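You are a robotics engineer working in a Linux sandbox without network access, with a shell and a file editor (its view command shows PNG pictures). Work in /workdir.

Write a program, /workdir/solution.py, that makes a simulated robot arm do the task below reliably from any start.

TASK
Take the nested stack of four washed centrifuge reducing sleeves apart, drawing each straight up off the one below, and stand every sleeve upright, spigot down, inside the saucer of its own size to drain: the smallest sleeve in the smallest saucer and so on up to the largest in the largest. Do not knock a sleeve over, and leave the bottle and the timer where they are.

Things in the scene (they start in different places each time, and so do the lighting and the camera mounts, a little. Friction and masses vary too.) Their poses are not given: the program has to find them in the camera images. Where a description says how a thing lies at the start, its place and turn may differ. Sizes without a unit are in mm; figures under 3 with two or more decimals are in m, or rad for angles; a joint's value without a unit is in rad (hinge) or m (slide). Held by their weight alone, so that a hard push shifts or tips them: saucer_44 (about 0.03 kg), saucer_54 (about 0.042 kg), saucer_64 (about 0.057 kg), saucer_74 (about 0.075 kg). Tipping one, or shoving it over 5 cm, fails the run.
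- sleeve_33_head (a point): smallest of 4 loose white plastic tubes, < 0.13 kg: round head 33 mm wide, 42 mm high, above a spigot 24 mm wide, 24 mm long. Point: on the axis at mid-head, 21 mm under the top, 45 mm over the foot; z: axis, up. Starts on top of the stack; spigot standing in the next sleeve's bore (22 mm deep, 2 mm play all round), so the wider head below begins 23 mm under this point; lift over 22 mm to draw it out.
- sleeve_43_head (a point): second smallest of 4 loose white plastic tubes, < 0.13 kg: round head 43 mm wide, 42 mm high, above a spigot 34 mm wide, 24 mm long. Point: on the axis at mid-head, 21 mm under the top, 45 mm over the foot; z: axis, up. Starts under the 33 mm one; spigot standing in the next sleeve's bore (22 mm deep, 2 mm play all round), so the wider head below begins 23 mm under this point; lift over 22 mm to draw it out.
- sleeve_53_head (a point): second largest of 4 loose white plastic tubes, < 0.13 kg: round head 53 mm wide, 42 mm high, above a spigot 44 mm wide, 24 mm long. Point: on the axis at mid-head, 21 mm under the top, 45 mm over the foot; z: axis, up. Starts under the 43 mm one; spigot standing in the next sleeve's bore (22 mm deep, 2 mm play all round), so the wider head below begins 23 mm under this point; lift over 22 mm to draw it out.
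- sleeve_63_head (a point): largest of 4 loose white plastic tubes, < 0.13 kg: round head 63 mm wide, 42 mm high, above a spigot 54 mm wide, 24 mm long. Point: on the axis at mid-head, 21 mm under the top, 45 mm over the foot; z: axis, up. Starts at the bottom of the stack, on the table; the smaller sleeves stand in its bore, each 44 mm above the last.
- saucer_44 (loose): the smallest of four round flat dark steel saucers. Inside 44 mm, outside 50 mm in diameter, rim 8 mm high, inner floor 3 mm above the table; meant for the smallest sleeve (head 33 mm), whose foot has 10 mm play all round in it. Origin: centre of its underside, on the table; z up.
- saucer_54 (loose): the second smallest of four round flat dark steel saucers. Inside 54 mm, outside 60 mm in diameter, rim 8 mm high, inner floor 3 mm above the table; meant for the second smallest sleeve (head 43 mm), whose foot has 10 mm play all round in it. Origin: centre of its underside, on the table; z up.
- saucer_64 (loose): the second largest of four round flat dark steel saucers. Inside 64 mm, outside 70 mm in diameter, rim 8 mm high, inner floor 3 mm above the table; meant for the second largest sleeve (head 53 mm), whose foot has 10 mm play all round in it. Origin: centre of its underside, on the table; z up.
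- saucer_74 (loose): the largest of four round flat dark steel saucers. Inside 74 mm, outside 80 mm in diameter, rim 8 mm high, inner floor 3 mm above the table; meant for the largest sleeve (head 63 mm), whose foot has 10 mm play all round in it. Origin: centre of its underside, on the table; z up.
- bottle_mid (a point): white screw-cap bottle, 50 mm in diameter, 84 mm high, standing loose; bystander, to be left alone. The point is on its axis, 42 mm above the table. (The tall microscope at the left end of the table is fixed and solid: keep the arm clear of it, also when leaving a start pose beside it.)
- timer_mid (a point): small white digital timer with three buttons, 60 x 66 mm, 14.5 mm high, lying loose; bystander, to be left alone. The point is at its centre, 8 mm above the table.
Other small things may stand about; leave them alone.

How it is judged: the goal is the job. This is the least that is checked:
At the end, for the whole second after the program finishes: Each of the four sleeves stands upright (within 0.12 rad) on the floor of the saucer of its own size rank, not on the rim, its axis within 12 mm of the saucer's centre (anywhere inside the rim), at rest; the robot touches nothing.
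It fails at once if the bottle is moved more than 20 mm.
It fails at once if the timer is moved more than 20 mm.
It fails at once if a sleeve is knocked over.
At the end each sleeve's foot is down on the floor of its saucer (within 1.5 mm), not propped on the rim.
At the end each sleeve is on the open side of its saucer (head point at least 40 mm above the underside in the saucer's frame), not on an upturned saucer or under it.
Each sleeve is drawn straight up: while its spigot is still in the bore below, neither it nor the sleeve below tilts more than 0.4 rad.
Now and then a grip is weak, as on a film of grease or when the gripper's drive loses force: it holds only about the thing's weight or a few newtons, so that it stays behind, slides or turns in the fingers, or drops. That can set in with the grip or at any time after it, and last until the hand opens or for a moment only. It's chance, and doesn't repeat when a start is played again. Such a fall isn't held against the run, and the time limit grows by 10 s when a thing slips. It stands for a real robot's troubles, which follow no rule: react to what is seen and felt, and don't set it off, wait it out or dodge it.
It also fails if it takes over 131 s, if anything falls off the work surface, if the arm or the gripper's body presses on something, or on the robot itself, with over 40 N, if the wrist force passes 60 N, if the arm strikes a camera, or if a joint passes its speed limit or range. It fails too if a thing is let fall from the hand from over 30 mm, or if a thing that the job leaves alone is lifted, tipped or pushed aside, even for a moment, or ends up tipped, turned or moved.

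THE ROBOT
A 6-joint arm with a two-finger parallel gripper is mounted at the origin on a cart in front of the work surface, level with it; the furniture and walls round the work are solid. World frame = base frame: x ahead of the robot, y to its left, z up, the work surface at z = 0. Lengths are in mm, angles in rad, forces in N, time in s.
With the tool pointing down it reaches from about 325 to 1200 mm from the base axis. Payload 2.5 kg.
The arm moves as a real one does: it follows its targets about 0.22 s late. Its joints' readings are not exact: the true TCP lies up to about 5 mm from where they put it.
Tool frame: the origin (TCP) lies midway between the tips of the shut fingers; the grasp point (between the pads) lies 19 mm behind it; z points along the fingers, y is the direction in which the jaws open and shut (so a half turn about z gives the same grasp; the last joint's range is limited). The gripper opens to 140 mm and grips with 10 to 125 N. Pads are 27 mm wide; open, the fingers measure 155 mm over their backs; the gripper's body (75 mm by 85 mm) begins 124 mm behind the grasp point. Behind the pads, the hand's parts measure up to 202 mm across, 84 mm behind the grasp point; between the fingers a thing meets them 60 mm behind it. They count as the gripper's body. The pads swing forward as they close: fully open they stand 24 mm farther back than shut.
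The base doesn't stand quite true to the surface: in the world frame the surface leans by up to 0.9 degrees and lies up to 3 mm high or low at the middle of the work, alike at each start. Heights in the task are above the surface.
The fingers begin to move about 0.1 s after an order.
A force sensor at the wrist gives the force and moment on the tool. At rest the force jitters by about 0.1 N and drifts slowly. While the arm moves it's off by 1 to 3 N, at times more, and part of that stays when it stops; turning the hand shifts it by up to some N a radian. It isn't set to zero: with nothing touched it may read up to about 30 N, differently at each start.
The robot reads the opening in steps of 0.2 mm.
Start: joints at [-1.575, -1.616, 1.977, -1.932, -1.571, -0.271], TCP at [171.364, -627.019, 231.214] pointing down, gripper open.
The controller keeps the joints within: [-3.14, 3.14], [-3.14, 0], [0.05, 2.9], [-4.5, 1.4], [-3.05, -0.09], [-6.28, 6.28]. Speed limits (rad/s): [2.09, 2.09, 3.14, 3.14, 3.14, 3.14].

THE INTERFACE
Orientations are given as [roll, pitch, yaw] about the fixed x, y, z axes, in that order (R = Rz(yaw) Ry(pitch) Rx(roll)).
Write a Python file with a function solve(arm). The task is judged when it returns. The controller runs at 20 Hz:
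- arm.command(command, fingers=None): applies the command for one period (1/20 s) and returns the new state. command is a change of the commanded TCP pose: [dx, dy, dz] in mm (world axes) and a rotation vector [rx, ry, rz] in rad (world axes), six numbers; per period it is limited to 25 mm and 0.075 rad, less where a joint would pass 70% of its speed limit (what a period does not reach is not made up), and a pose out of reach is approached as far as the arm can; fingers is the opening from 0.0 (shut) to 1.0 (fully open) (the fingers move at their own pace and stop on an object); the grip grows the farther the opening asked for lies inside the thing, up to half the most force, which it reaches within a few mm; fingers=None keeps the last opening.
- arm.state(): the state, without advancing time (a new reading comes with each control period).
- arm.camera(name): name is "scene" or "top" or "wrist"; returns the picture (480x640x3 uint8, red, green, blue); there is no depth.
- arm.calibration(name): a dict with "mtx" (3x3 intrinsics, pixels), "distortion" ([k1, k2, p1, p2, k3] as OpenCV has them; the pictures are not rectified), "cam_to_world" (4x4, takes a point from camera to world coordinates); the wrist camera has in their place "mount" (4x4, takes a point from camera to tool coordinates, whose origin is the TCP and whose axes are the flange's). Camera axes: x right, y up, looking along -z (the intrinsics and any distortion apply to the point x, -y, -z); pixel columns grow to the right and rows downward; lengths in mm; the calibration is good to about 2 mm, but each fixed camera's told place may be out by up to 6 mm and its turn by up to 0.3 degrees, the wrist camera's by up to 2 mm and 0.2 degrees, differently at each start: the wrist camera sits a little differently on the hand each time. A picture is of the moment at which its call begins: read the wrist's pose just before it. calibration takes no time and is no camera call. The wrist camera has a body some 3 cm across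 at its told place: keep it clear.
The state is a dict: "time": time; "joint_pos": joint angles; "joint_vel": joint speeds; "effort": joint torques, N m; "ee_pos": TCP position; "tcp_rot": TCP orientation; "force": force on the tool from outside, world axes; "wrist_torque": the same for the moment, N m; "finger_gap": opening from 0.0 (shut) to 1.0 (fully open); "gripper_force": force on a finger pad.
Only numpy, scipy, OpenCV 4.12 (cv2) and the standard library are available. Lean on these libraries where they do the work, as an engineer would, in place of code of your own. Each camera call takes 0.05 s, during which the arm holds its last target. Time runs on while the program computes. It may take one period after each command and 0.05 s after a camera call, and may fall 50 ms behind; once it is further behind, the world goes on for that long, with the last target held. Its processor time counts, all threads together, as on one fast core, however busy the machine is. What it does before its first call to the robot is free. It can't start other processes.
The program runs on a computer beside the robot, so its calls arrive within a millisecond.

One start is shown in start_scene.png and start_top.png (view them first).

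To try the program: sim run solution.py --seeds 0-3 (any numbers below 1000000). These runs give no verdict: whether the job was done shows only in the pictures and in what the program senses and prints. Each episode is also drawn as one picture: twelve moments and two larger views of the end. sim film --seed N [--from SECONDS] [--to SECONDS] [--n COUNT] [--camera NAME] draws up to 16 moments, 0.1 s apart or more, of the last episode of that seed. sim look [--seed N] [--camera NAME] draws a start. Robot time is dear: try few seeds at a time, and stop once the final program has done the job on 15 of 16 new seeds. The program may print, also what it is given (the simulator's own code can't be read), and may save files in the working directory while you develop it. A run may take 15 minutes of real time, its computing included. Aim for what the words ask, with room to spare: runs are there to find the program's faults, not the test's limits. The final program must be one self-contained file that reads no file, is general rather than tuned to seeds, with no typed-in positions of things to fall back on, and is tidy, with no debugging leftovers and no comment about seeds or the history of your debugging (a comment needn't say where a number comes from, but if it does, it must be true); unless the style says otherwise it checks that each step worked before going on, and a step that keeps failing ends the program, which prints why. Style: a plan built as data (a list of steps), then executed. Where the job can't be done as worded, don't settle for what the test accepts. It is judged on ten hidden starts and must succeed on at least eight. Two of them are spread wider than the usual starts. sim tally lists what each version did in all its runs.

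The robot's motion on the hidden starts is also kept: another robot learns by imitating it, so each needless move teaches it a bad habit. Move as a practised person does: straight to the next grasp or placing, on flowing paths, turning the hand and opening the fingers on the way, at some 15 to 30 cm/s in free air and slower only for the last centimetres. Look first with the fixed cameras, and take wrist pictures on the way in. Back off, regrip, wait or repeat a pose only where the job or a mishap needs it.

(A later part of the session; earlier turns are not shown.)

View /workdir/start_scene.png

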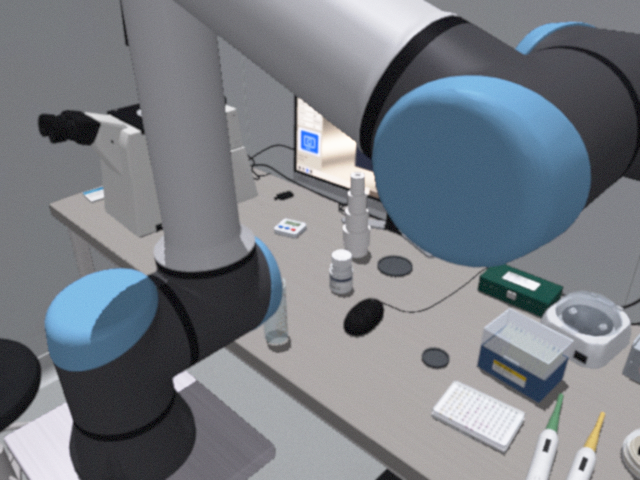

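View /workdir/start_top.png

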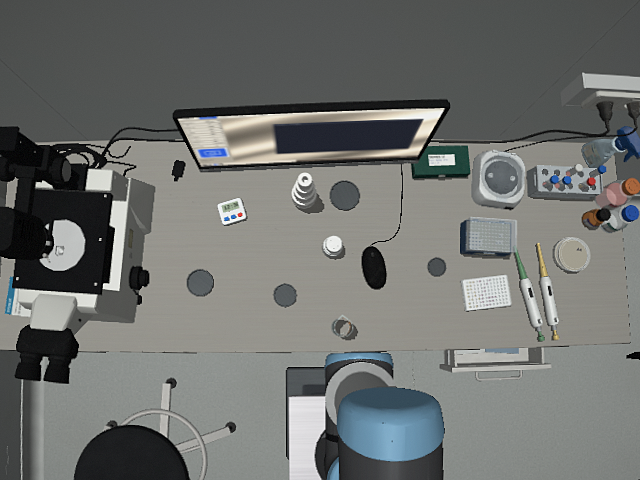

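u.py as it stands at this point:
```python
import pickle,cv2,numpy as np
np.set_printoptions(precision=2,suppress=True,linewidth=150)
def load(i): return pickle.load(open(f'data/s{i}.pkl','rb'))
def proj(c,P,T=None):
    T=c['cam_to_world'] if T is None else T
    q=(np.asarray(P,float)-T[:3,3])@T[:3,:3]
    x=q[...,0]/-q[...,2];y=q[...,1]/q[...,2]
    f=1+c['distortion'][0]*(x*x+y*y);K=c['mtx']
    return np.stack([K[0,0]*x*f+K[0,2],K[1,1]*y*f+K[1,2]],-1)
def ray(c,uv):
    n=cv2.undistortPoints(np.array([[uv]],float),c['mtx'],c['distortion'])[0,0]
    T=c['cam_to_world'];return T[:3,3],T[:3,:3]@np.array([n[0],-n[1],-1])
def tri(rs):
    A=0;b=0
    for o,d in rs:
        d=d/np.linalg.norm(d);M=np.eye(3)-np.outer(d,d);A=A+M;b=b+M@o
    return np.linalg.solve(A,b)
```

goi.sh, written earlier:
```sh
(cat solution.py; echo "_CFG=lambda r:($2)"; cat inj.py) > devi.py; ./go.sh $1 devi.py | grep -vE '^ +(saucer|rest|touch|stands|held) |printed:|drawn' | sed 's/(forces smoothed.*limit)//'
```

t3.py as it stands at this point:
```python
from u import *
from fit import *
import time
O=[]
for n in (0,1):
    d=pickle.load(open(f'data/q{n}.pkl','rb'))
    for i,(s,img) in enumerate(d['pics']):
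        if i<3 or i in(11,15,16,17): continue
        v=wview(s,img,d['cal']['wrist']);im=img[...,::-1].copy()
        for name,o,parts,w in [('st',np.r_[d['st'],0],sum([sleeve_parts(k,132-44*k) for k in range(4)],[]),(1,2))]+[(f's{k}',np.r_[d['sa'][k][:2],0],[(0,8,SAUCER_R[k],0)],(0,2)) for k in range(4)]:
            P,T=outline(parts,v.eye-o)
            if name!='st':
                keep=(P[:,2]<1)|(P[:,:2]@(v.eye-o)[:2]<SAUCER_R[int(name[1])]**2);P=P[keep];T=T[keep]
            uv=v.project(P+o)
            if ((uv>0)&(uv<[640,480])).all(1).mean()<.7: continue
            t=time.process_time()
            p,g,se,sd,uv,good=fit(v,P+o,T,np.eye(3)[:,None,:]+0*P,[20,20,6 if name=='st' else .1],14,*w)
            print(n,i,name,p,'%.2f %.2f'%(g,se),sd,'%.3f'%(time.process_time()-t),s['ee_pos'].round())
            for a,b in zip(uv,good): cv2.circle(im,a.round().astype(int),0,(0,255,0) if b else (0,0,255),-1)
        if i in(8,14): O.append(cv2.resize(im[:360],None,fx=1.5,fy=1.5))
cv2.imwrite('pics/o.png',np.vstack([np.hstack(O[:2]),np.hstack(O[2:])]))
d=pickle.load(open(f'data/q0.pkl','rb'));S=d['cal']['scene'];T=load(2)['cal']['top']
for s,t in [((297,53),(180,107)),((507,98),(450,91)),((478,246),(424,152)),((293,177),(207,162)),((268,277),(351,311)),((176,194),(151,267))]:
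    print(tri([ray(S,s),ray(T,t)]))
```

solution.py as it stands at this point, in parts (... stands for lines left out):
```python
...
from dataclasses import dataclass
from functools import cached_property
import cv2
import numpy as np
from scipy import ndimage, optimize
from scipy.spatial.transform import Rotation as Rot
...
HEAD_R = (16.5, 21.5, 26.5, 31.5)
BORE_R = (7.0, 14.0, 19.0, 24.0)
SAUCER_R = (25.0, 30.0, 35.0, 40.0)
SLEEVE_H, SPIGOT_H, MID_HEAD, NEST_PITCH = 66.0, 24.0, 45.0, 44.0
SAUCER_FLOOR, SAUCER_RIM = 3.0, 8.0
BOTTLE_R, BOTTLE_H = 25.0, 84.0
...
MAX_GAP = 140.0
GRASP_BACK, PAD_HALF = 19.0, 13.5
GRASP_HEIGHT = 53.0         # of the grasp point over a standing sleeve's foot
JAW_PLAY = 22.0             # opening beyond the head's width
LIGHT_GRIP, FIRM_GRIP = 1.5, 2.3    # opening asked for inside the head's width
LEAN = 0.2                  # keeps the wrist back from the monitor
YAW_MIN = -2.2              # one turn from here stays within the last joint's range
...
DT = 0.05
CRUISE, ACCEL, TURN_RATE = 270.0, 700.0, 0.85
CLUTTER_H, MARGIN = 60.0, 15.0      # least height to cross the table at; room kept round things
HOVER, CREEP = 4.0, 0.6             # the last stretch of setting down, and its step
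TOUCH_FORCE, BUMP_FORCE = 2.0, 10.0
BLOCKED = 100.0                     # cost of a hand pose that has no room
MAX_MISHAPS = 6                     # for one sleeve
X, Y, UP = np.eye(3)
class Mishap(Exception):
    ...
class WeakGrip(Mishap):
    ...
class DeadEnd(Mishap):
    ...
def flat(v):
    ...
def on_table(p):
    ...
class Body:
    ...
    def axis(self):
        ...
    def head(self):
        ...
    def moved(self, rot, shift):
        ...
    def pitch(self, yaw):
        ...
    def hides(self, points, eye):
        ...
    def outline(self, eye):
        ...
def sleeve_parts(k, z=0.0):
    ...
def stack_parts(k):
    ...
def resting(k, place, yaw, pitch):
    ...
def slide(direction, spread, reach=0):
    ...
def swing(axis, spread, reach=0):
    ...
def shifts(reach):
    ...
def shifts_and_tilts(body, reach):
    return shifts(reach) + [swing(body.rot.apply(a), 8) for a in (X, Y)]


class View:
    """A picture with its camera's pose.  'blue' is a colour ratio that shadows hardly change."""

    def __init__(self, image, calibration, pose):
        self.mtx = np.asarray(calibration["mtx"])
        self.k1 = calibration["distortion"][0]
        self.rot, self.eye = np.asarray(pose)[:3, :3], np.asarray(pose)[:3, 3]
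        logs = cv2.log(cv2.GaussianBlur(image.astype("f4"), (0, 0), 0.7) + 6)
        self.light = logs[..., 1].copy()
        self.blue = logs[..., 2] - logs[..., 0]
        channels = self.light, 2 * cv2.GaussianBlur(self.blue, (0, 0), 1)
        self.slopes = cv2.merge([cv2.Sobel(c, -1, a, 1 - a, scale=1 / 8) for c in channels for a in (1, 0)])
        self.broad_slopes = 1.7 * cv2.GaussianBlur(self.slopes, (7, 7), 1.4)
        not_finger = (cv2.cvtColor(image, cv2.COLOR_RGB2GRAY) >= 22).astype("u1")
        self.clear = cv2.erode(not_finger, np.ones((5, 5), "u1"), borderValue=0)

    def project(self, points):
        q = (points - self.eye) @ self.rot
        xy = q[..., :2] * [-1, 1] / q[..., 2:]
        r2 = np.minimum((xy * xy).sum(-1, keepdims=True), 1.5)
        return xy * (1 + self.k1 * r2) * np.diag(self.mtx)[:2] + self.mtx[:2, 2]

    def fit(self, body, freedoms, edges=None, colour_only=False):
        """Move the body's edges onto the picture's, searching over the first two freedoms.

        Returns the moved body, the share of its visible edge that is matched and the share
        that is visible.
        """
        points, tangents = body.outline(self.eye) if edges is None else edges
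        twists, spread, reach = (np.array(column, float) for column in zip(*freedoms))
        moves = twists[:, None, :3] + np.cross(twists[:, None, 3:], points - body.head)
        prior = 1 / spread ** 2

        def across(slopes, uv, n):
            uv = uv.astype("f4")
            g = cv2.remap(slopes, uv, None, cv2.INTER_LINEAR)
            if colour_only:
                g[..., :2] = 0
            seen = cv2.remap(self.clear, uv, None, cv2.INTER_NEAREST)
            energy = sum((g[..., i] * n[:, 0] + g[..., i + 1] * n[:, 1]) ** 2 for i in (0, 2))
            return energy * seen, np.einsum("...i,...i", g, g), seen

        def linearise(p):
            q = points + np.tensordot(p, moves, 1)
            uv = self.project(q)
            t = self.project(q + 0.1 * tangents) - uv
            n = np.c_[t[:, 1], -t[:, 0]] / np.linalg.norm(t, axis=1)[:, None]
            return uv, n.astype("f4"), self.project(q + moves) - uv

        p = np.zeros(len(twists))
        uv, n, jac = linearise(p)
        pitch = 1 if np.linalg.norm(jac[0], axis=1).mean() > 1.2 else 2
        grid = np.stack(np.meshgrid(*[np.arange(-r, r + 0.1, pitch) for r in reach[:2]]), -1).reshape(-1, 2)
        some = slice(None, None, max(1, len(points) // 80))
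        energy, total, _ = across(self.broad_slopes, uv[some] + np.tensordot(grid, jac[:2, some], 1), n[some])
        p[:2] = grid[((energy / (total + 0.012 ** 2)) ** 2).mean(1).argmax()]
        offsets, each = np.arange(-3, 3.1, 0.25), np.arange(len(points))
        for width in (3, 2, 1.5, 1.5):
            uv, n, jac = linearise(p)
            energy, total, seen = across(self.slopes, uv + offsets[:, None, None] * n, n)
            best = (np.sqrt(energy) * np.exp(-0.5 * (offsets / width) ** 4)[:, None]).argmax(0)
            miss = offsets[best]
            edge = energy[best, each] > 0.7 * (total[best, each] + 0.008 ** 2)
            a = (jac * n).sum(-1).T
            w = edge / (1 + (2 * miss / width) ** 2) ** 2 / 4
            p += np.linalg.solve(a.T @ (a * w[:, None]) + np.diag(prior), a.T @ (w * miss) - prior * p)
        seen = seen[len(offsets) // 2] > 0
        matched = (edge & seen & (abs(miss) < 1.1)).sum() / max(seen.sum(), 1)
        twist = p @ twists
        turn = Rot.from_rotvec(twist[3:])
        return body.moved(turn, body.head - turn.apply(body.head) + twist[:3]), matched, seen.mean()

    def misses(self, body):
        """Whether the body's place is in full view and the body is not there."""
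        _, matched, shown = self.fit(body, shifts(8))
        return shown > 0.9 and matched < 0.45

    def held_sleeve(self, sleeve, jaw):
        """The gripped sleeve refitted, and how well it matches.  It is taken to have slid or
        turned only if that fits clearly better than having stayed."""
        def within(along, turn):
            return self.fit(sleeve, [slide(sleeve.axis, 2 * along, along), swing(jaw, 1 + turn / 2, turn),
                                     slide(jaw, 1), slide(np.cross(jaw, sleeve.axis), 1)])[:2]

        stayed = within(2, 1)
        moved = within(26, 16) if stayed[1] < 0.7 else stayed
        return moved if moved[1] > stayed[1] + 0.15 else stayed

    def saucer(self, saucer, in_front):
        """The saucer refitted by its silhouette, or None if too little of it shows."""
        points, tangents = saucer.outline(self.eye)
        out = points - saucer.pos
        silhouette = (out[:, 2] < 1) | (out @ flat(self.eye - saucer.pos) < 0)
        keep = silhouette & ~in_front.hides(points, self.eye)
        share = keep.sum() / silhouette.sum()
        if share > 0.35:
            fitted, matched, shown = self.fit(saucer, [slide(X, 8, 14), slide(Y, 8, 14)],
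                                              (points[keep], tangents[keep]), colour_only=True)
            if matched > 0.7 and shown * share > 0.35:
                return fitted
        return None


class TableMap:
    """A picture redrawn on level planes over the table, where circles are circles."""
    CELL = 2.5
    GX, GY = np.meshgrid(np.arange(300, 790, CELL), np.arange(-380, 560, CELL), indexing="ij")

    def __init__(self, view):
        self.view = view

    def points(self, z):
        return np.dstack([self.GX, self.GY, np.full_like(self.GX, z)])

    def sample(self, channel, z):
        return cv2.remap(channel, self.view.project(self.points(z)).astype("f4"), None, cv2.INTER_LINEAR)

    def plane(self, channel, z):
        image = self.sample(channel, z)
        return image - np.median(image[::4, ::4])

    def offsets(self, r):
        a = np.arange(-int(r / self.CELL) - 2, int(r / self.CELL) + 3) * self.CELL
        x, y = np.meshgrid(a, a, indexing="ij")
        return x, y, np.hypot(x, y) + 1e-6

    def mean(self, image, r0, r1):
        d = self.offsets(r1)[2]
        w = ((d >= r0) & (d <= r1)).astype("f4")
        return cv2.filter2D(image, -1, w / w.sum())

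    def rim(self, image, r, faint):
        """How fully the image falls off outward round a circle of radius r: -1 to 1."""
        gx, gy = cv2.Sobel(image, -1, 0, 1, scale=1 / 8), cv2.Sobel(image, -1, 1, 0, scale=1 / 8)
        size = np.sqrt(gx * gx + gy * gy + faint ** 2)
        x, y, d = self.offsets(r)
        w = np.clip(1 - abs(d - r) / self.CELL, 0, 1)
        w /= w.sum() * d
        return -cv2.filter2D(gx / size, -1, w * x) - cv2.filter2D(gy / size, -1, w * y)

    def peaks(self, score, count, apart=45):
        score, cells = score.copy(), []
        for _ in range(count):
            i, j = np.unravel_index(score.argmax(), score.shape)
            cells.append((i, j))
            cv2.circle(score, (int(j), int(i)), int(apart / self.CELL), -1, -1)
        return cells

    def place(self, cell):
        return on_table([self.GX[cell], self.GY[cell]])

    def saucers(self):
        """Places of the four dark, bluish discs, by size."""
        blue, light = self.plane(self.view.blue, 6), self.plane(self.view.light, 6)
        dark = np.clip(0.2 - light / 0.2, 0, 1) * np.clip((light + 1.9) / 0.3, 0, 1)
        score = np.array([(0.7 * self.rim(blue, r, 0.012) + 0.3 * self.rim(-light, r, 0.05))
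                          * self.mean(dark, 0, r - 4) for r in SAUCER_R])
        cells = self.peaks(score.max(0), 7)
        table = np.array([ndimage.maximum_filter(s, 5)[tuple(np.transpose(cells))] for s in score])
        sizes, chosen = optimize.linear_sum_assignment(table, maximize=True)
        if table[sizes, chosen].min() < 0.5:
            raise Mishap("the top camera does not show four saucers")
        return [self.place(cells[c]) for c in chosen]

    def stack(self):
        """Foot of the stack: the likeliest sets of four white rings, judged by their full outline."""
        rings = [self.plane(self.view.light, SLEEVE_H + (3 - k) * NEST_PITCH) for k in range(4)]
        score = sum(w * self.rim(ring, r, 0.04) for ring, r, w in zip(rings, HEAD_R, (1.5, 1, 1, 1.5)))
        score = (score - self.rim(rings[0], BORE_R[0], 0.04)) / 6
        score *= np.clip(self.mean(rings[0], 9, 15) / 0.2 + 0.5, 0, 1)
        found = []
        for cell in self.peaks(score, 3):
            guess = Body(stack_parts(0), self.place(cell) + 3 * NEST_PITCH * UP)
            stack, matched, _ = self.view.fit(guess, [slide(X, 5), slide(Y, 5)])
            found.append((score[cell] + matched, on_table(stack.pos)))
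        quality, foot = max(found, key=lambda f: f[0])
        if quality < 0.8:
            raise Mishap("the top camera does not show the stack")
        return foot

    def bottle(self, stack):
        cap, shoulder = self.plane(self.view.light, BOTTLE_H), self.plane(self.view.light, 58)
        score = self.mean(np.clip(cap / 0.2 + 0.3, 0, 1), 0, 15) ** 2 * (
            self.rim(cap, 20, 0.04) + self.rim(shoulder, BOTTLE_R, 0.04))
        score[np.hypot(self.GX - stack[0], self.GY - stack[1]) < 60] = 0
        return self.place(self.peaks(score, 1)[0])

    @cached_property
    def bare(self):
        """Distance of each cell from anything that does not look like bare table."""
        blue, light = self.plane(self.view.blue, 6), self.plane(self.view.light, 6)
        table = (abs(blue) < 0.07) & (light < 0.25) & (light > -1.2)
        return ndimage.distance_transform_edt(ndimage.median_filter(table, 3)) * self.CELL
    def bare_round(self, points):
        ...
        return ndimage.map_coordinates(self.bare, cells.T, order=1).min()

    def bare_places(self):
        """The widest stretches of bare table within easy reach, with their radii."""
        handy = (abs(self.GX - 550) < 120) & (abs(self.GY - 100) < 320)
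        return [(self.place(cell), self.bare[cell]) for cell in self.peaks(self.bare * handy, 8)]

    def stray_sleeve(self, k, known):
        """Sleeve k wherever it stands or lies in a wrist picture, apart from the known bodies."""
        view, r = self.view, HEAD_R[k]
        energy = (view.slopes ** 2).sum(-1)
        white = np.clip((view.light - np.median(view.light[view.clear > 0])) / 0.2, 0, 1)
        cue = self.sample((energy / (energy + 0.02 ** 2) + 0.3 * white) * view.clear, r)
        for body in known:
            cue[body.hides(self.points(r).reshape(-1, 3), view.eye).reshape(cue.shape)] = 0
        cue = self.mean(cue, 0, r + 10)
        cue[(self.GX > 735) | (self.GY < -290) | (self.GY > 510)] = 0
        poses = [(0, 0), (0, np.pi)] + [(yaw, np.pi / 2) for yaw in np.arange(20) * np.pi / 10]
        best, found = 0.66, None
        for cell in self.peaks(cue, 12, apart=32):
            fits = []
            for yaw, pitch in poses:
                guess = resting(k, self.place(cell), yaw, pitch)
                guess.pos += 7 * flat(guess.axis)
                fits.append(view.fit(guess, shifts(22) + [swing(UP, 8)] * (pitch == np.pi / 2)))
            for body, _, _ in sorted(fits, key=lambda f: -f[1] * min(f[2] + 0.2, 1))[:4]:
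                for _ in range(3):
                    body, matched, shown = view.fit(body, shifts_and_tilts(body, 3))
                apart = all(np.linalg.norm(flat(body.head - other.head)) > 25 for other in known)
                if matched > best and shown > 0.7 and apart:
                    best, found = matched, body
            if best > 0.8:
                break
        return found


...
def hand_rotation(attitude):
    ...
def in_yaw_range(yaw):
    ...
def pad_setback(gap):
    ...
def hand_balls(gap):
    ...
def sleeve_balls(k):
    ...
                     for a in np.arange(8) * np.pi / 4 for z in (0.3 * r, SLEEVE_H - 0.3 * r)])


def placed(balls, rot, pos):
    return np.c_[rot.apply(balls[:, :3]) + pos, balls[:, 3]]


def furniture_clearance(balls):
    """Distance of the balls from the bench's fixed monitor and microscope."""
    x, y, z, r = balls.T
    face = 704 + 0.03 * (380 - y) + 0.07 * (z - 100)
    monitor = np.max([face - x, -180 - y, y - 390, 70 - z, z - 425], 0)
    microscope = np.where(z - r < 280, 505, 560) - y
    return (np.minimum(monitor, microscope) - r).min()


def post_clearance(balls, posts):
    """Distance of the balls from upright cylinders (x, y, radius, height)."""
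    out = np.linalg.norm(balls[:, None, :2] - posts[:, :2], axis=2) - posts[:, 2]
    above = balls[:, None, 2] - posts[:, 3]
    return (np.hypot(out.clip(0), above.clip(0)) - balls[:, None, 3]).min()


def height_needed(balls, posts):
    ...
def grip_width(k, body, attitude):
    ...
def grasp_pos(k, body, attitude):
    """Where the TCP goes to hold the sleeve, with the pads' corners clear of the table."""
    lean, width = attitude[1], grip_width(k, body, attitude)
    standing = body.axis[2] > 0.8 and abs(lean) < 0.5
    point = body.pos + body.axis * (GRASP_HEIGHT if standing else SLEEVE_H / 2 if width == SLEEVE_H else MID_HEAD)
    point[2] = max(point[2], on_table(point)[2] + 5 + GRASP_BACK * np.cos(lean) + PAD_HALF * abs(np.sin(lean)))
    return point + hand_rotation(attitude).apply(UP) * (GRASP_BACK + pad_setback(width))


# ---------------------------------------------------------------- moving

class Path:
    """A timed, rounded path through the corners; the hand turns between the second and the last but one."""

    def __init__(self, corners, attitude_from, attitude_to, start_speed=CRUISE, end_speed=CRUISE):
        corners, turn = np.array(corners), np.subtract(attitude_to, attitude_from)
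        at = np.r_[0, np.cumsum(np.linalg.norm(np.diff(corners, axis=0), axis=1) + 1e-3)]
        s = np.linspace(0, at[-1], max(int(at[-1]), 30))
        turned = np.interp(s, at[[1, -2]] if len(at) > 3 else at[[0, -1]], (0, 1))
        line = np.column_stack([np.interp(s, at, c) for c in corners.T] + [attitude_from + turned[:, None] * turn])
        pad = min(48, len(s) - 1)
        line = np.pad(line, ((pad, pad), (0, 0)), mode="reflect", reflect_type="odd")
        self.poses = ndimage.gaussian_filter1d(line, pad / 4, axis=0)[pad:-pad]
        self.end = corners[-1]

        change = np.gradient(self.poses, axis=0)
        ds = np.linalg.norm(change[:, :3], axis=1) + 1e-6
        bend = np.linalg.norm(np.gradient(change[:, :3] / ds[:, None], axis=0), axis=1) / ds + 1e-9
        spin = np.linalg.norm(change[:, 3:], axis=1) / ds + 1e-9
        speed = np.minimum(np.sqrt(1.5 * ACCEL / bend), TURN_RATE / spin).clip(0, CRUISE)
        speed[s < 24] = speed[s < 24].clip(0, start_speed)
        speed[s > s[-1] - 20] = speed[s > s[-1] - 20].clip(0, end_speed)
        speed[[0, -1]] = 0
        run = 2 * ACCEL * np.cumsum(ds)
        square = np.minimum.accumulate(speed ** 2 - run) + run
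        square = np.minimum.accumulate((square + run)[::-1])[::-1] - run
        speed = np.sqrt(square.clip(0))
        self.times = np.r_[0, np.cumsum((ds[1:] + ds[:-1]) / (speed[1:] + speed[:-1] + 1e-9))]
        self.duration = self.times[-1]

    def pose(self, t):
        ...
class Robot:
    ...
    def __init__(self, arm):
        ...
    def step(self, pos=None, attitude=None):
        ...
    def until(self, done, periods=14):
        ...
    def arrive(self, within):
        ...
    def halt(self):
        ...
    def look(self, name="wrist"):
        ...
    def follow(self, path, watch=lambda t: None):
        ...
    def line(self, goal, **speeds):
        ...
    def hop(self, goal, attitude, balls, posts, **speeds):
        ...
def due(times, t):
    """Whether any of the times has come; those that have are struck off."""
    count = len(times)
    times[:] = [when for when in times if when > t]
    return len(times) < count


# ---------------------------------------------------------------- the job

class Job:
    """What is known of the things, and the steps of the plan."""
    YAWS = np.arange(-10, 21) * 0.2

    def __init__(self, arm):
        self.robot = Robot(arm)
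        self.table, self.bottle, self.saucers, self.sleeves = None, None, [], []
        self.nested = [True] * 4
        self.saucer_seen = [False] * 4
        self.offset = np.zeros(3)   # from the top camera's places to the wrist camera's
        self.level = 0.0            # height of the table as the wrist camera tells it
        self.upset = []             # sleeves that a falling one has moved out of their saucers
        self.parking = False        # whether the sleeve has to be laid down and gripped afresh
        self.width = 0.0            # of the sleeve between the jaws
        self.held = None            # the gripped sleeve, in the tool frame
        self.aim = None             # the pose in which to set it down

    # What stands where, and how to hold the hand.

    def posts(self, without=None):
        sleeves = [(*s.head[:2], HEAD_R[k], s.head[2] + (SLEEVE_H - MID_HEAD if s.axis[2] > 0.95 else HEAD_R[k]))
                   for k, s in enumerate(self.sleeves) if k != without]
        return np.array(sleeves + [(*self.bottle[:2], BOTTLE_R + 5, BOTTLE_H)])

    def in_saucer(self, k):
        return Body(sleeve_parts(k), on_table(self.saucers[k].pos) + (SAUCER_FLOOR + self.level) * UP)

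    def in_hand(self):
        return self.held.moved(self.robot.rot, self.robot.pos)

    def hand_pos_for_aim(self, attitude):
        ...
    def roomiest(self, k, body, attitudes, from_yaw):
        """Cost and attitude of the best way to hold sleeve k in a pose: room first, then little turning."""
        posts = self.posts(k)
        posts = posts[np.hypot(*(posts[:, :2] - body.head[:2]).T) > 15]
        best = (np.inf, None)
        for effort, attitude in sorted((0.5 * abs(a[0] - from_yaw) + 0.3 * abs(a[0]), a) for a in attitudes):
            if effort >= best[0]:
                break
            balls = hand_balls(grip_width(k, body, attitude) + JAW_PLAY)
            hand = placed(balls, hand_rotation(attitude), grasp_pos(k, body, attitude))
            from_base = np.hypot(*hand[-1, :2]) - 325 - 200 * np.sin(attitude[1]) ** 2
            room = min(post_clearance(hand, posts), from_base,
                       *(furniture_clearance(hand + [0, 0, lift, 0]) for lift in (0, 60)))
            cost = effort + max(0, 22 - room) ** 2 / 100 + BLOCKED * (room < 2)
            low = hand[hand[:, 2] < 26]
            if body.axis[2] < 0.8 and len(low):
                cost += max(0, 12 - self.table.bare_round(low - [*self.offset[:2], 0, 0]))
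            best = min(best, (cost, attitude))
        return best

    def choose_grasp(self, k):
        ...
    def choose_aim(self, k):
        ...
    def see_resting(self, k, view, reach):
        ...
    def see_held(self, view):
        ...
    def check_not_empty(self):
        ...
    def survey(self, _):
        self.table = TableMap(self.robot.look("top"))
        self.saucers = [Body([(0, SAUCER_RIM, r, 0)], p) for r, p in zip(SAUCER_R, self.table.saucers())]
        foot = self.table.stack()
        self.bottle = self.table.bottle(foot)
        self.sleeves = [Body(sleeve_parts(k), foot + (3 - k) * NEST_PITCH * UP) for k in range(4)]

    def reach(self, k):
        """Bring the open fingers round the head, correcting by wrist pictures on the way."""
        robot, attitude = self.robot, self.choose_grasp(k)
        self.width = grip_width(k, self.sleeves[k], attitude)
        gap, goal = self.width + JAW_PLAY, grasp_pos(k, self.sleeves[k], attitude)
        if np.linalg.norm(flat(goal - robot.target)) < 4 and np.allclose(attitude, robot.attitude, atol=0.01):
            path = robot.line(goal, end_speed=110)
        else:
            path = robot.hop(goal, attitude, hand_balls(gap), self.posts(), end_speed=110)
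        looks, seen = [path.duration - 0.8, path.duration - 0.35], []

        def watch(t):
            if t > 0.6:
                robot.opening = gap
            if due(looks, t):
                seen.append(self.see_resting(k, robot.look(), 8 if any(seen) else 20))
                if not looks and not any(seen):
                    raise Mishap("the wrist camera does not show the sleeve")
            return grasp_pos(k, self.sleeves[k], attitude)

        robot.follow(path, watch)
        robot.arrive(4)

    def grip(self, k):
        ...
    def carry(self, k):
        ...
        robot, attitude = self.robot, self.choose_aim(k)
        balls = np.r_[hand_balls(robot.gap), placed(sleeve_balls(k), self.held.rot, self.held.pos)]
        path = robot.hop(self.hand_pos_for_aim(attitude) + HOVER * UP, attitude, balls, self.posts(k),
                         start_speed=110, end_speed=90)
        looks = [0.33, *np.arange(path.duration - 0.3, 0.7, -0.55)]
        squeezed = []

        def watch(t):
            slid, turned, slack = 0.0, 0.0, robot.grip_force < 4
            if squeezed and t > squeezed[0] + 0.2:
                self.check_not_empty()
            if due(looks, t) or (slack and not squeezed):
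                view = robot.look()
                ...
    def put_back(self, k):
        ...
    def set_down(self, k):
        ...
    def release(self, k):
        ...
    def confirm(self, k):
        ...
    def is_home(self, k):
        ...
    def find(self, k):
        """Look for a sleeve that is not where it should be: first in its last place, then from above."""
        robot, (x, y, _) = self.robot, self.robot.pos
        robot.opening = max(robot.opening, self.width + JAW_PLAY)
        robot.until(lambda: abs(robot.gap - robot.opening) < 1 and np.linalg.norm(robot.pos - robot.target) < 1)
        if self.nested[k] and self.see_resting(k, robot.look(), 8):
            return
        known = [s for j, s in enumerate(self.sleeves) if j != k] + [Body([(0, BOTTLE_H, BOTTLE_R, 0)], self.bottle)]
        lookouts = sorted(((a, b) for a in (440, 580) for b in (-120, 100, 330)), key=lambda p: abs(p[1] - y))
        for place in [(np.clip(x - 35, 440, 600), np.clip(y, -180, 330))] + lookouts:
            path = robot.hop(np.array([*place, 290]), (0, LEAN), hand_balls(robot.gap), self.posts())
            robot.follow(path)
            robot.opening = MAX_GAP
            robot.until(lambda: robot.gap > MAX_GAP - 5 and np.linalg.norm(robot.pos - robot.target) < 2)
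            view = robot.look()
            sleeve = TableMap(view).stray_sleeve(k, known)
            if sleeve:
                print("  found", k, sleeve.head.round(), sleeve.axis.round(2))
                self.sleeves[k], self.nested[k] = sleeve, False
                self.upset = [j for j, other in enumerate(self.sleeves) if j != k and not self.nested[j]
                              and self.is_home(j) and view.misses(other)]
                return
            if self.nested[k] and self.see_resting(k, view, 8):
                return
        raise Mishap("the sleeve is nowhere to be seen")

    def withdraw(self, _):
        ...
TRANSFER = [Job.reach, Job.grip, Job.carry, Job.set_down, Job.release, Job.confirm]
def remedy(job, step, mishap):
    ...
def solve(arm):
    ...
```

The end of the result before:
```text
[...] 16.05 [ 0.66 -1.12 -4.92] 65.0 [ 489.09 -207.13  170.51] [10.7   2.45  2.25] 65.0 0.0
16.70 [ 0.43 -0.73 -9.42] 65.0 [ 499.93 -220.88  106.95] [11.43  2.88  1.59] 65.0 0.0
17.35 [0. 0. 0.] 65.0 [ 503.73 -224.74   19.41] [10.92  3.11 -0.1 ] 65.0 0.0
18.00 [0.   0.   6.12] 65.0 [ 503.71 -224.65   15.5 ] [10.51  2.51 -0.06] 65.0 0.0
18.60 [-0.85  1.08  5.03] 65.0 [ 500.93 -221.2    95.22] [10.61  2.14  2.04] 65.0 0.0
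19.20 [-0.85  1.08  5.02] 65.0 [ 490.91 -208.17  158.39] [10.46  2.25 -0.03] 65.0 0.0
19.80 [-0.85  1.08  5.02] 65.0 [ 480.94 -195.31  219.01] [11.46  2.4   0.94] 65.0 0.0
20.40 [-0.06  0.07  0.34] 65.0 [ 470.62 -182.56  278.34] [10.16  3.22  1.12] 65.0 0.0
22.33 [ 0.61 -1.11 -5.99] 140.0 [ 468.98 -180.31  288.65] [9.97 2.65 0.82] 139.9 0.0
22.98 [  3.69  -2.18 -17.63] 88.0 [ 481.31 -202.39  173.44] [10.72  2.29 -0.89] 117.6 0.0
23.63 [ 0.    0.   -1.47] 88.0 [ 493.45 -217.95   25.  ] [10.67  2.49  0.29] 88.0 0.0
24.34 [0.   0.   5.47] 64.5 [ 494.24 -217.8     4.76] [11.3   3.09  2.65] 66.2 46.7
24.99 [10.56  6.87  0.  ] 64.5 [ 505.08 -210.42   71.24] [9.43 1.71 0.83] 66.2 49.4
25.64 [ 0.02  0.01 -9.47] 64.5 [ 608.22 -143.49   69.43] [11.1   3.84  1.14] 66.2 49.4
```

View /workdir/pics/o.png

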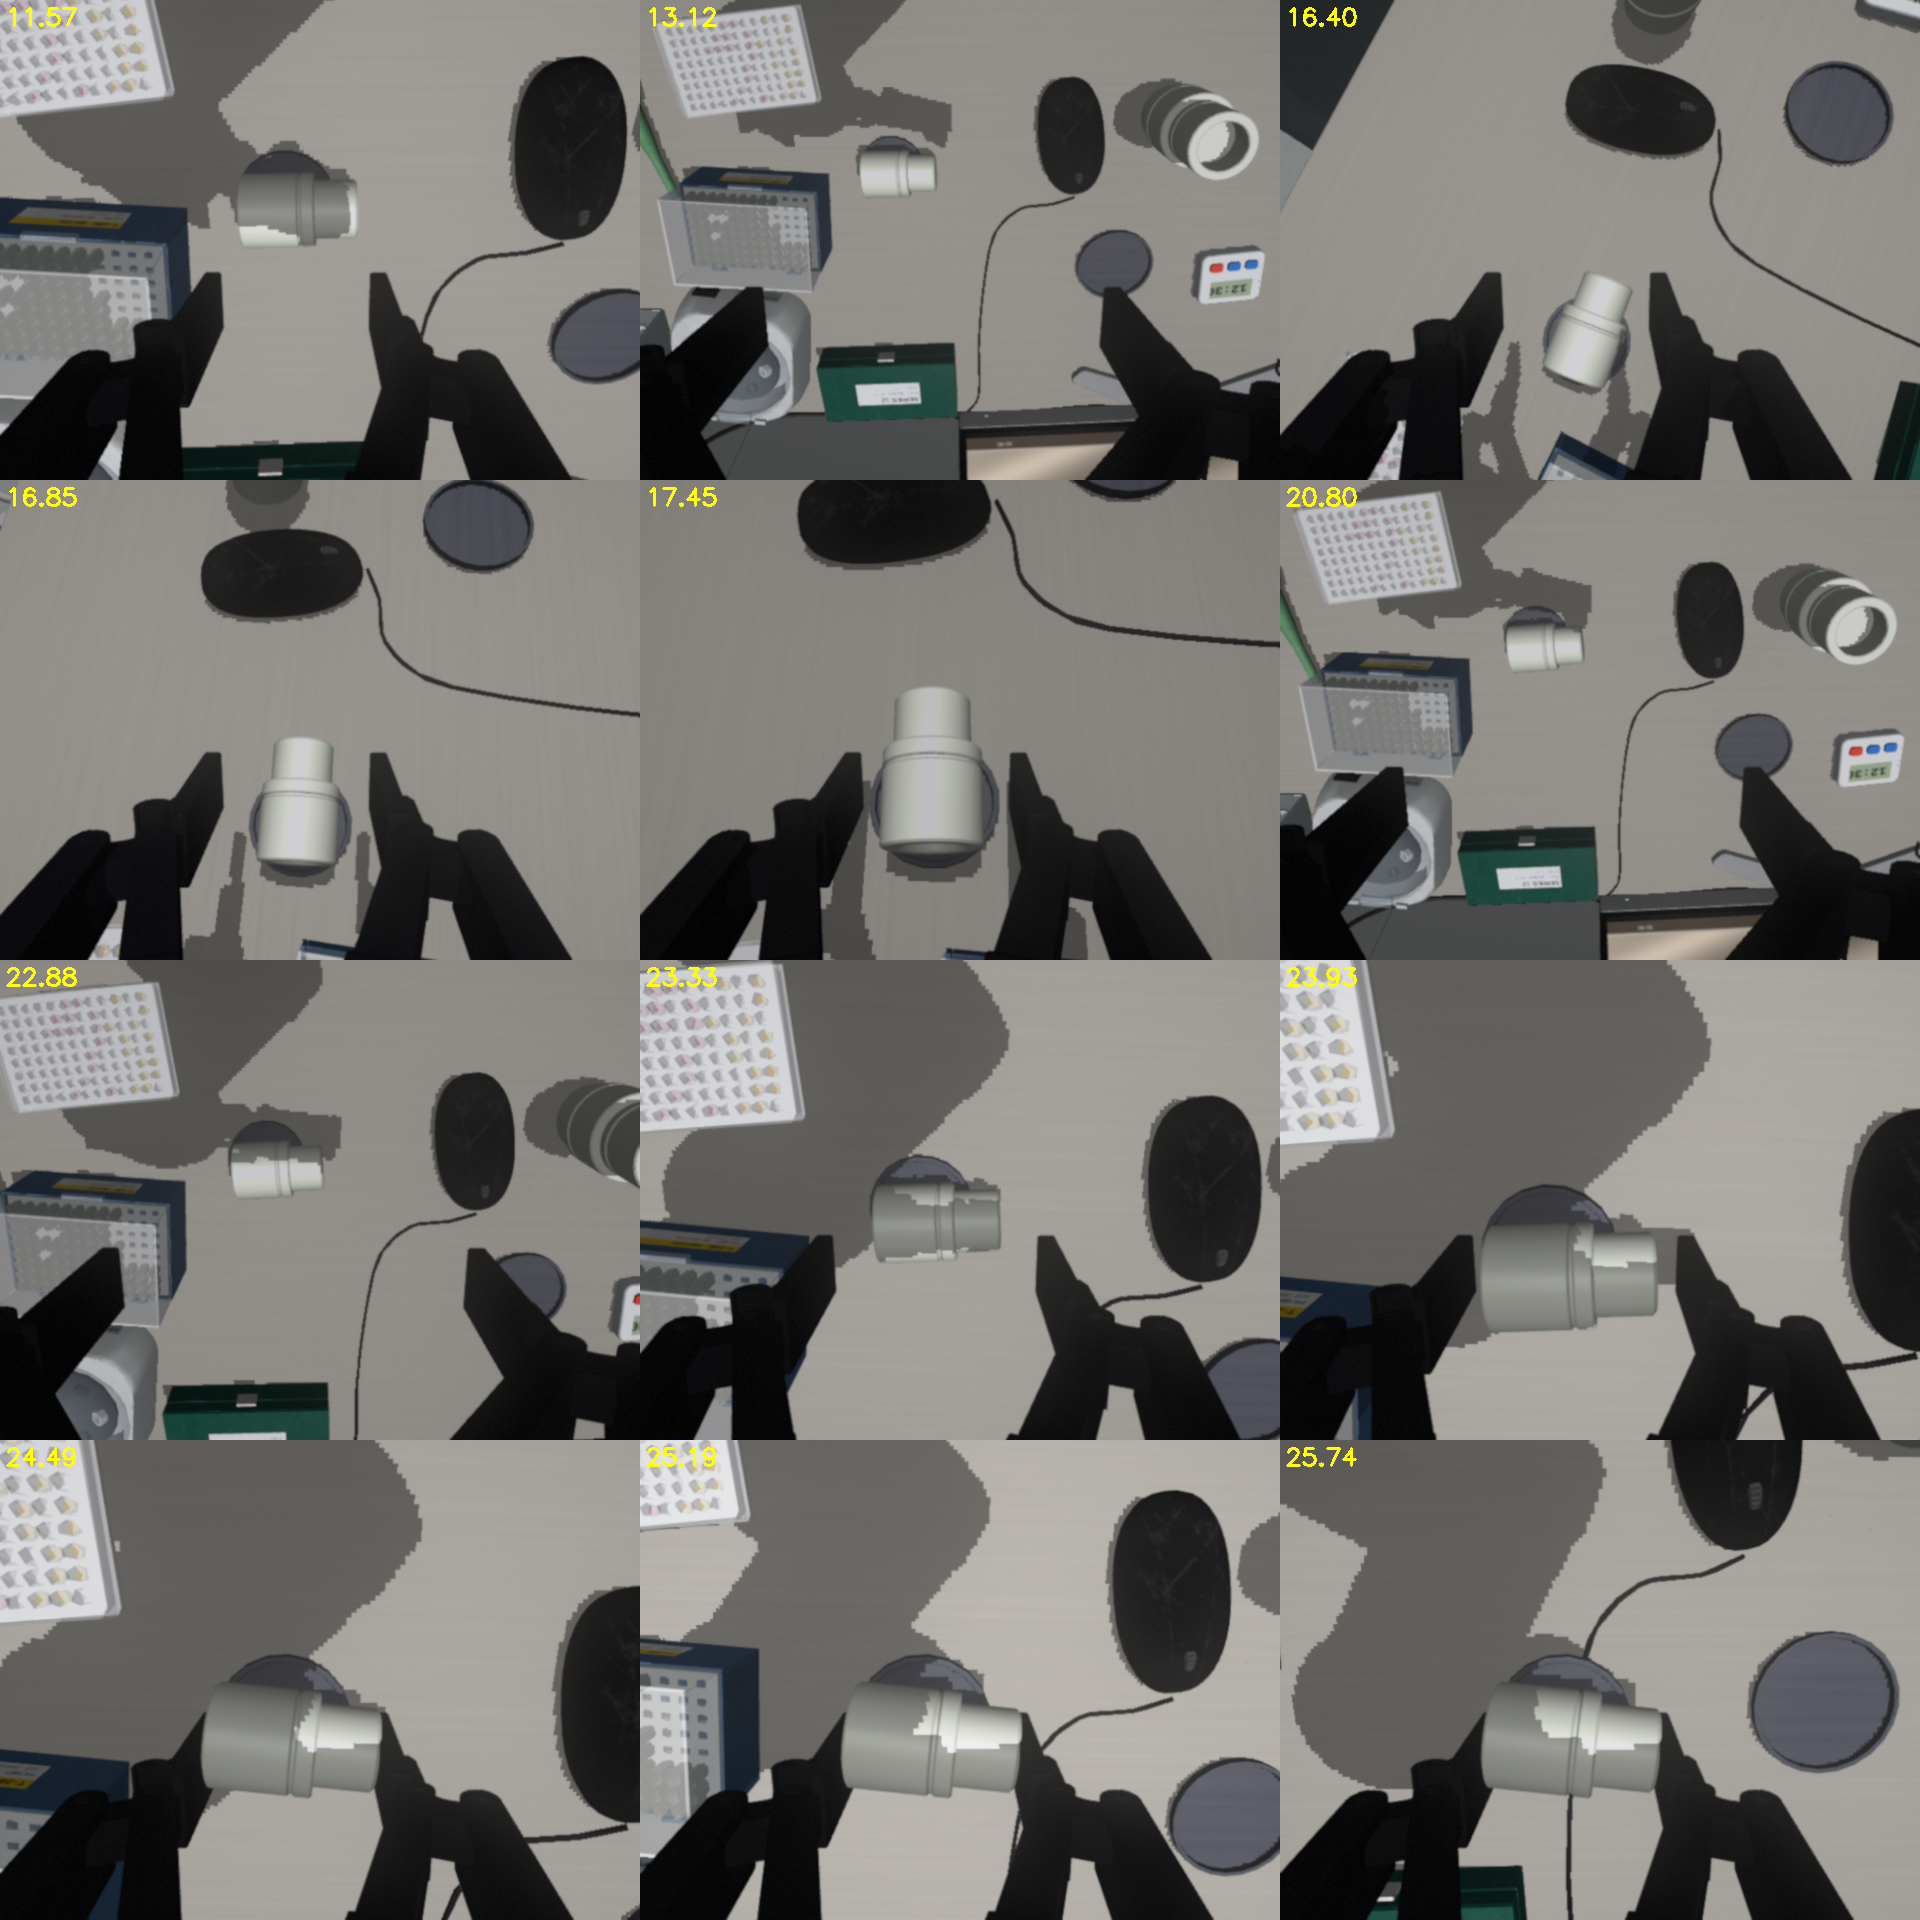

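```bash
cd /workdir; python3 - <<'E'
from u import *
d=pickle.load(open(f'data/q0.pkl','rb'));S=d['cal']['scene'];T=load(2)['cal']['top']
for s,t in [((481,327),(474,235)),((510,310),(473,203)),((557,340),(524,203)),((530,360),(524,235))]: print(tri([ray(S,s),ray(T,t)]))
s=open('solution.py').read()
def rep(a,b,n=1):
    global s
    assert s.count(a)>=1,a
    s=s.replace(a,b) if n==0 else s.replace(a,b,n)
def between(a,b,new):
    global s
    i=s.index(a);j=s.index(b,i);s=s[:i]+new+s[j:]
between("    @cached_property","    def stray_sleeve",'''    def bare(self, ignored=()):
        """Distance of each cell from anything, but the ignored bodies, that is not bare table."""
        blue, light = self.plane(self.view.blue, 6), self.plane(self.view.light, 6)
        table = (abs(blue) < 0.07) & (light < 0.25) & (light > -1.2)
        for body in ignored:
            table |= ndimage.binary_dilation(self.behind(body, 6), iterations=3)
        return ndimage.distance_transform_edt(ndimage.median_filter(table, 3)) * self.CELL

    def behind(self, body, z):
        return body.hides(self.points(z).reshape(-1, 3), self.view.eye).reshape(self.GX.shape)

    def read(self, image, points):
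        cells = (points[:, :2] - [self.GX[0, 0], self.GY[0, 0]]) / self.CELL
        return ndimage.map_coordinates(image, cells.T, order=1)

    def bare_places(self):
        """The widest stretches of bare table within easy reach, with their radii."""
        room = self.bare() * ((abs(self.GX - 550) < 120) & (abs(self.GY - 120) < 300))
        return [(self.place(cell), room[cell]) for cell in self.peaks(room, 8)]

''')
rep("cue[body.hides(self.points(r).reshape(-1, 3), view.eye).reshape(cue.shape)] = 0","cue[self.behind(body, r)] = 0")
between("            low = hand[","            best = min(best, (cost",'''            if body.axis[2] < 0.8:
                low = hand[hand[:, 2] - hand[:, 3] < 42]
                free = self.table.read(self.clutter, low - np.r_[self.offset, 0]) - low[:, 3]
                cost += 5 * max(0, 6 - free.min(initial=6))
''')
rep('''    # What stands where, and how to hold the hand.

''','''    # What stands where, and how to hold the hand.

    @cached_property
    def clutter(self):
        """Distances from the low things on the table that the fingertips must not come down on."""
        return self.table.bare(self.surveyed)

''')
rep("""        self.sleeves = [Body(sleeve_parts(k), foot + (3 - k) * NEST_PITCH * UP) for k in range(4)]
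""","""        self.sleeves = [Body(sleeve_parts(k), foot + (3 - k) * NEST_PITCH * UP) for k in range(4)]
        self.surveyed = [Body(b.parts, b.pos) for b in self.saucers + self.sleeves]
""")
rep("""        self.nested = [True] * 4
""","""        self.surveyed = []          # the saucers and sleeves where the top camera saw them
        self.nested = [True] * 4
""")
rep("""    point[2] = max(point[2], on_table(point)[2] + 5 + GRASP_BACK""","""    table = on_table(point)[2]
    lowest = table + np.clip(point[2] - table - 10, 6, SAUCER_RIM + 4)
    point[2] = max(point[2], lowest + GRASP_BACK""")
rep("with the pads' corners clear of the table.","with the pads' corners clear of table and rims.")
between("def furniture_clearance","def post_clearance",'''def furniture_clearance(balls):
    """Distance of the balls from the keep-out zones round the bench's working area."""
    x, y, z, r = balls.T
    face = 704 + 0.03 * (380 - y) + 0.07 * (z - 100)
    monitor = np.max([face - x, -180 - y, y - 390, 70 - z, z - 425], 0)
    microscope = np.where(z - r < 280, 505, 560) - y
    right_end = np.max([495 - x, y + 285, z - 85], 0)
    near_edge = np.maximum(np.hypot(x, y) - 355, z - 125)
    return (np.min([monitor, microscope, right_end, near_edge], 0) - r).min()


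''')
between("    def saucer(self, saucer, in_front):","        points, tangents = saucer",'''    def saucer(self, saucer, in_front, reach=14, least=0.35):
        """The saucer refitted by its silhouette, or None if less than a share of it shows."""
''')
rep("if share > 0.35:","if share > least:")
rep("[slide(X, 8, 14), slide(Y, 8, 14)]","[slide(X, reach, reach), slide(Y, reach, reach)]")
rep("shown * share > 0.35","shown * share > least")
rep("""                self.upset = [""","""                self.saucers = [view.saucer(s, sleeve) or view.saucer(s, sleeve, 80, 0.6) or s for s in self.saucers]
                self.upset = [""")
# slower, longer last stretch for grasps down at the table
rep("start_speed=CRUISE, end_speed=CRUISE):","start_speed=CRUISE, end_speed=CRUISE, end_zone=20):")
rep("speed[s > s[-1] - 20] = speed[s > s[-1] - 20].clip(0, end_speed)","speed[s > s[-1] - end_zone] = speed[s > s[-1] - end_zone].clip(0, end_speed)")
between("        if np.linalg.norm(flat(goal - robot.target)) < 4","        def watch(t):",'''        slowly = dict(end_speed=110) if self.nested[k] else dict(end_speed=40, end_zone=45)
        if np.linalg.norm(flat(goal - robot.target)) < 4 and np.allclose(attitude, robot.attitude, atol=0.01):
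            path = robot.line(goal, **slowly)
        else:
            path = robot.hop(goal, attitude, hand_balls(gap), self.posts(), **slowly)
        looks, seen = [path.duration - t for t in ((0.8, 0.35) if self.nested[k] else (1.4, 1.0))], []

''')
open('solution.py','w').write(s)
E
bash goi.sh 34-36,38-40 "int(r.integers(4)),r.uniform(1.0,1.8),5,2"
```

```text
[ 512.58 -294.78   84.89]
[ 597.39 -302.5    79.12]
[ 581.4  -417.42   91.13]
[ 498.48 -408.97   94.87]
seed 34: ran (33.78 s, 0.28 s of it while the program computed)
  peaks : {'wrist_N': 54.35, 'joint_speed': 0.41}
    inject 3 1.74 5 2
    inject at 23.28
    carry (3): the hand bumped into something
    carry (3): the sleeve has left the fingers
      found 3 [ 465. -261.   46.] [-0.05 -0.1   0.99]
    All four sleeves stand in their saucers.
seed 35: stopped at 31.80 s: the force at the wrist passed 60 N (31.8 s, 1.41 s of it while the program computed)
  peaks : {'wrist_N': 60.61, 'joint_speed': 0.38}
    inject 3 1.76 5 2
    inject at 23.16
    carry (3): the sleeve has left the fingers
      found 3 [390. -16.  34.] [-0.96 -0.29 -0.04]
seed 36: ran (41.75 s, 0.5 s of it while the program computed)
  peaks : {'wrist_N': 30.32, 'joint_speed': 0.52}
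    inject 1 1.39 5 2
    inject at 14.52
    carry (1): the sleeve has left the fingers
      found 1 [645.  89.  24.] [-0.64  0.76 -0.07]
    carry (1): the hand bumped into something
    All four sleeves stand in their saucers.
seed 38: ran (46.87 s, 2.87 s of it while the program computed)
  peaks : {'wrist_N': 19.64, 'joint_speed': 0.55}
    inject 1 1.24 5 2
    inject at 10.66
    carry (1): the sleeve has left the fingers
      found 1 [ 393. -182.   27.] [-0.92 -0.38  0.1 ]
    confirm (1): the sleeve is parked for a fresh grip
      found 1 [623. 390.  15.] [-1.   -0.07  0.05]
    All four sleeves stand in their saucers.
seed 39: ran (37.38 s, 0.73 s of it while the program computed)
  peaks : {'wrist_N': 18.26, 'joint_speed': 0.5}
    inject 2 1.66 5 2
    inject at 17.88
    carry (2): the sleeve has left the fingers
      found 2 [571. -37.  21.] [-0.92 -0.39  0.01]
    All four sleeves stand in their saucers.
seed 40: ran (35.8 s, 0.45 s of it while the program computed)
  peaks : {'wrist_N': 17.42, 'joint_speed': 0.5}
    inject 1 1.02 5 2
    inject at 11.49
    carry (1): the sleeve has left the fingers
      found 1 [581. 148.  20.] [ 0.31 -0.95  0.03]
    All four sleeves stand in their saucers.
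6 run
```

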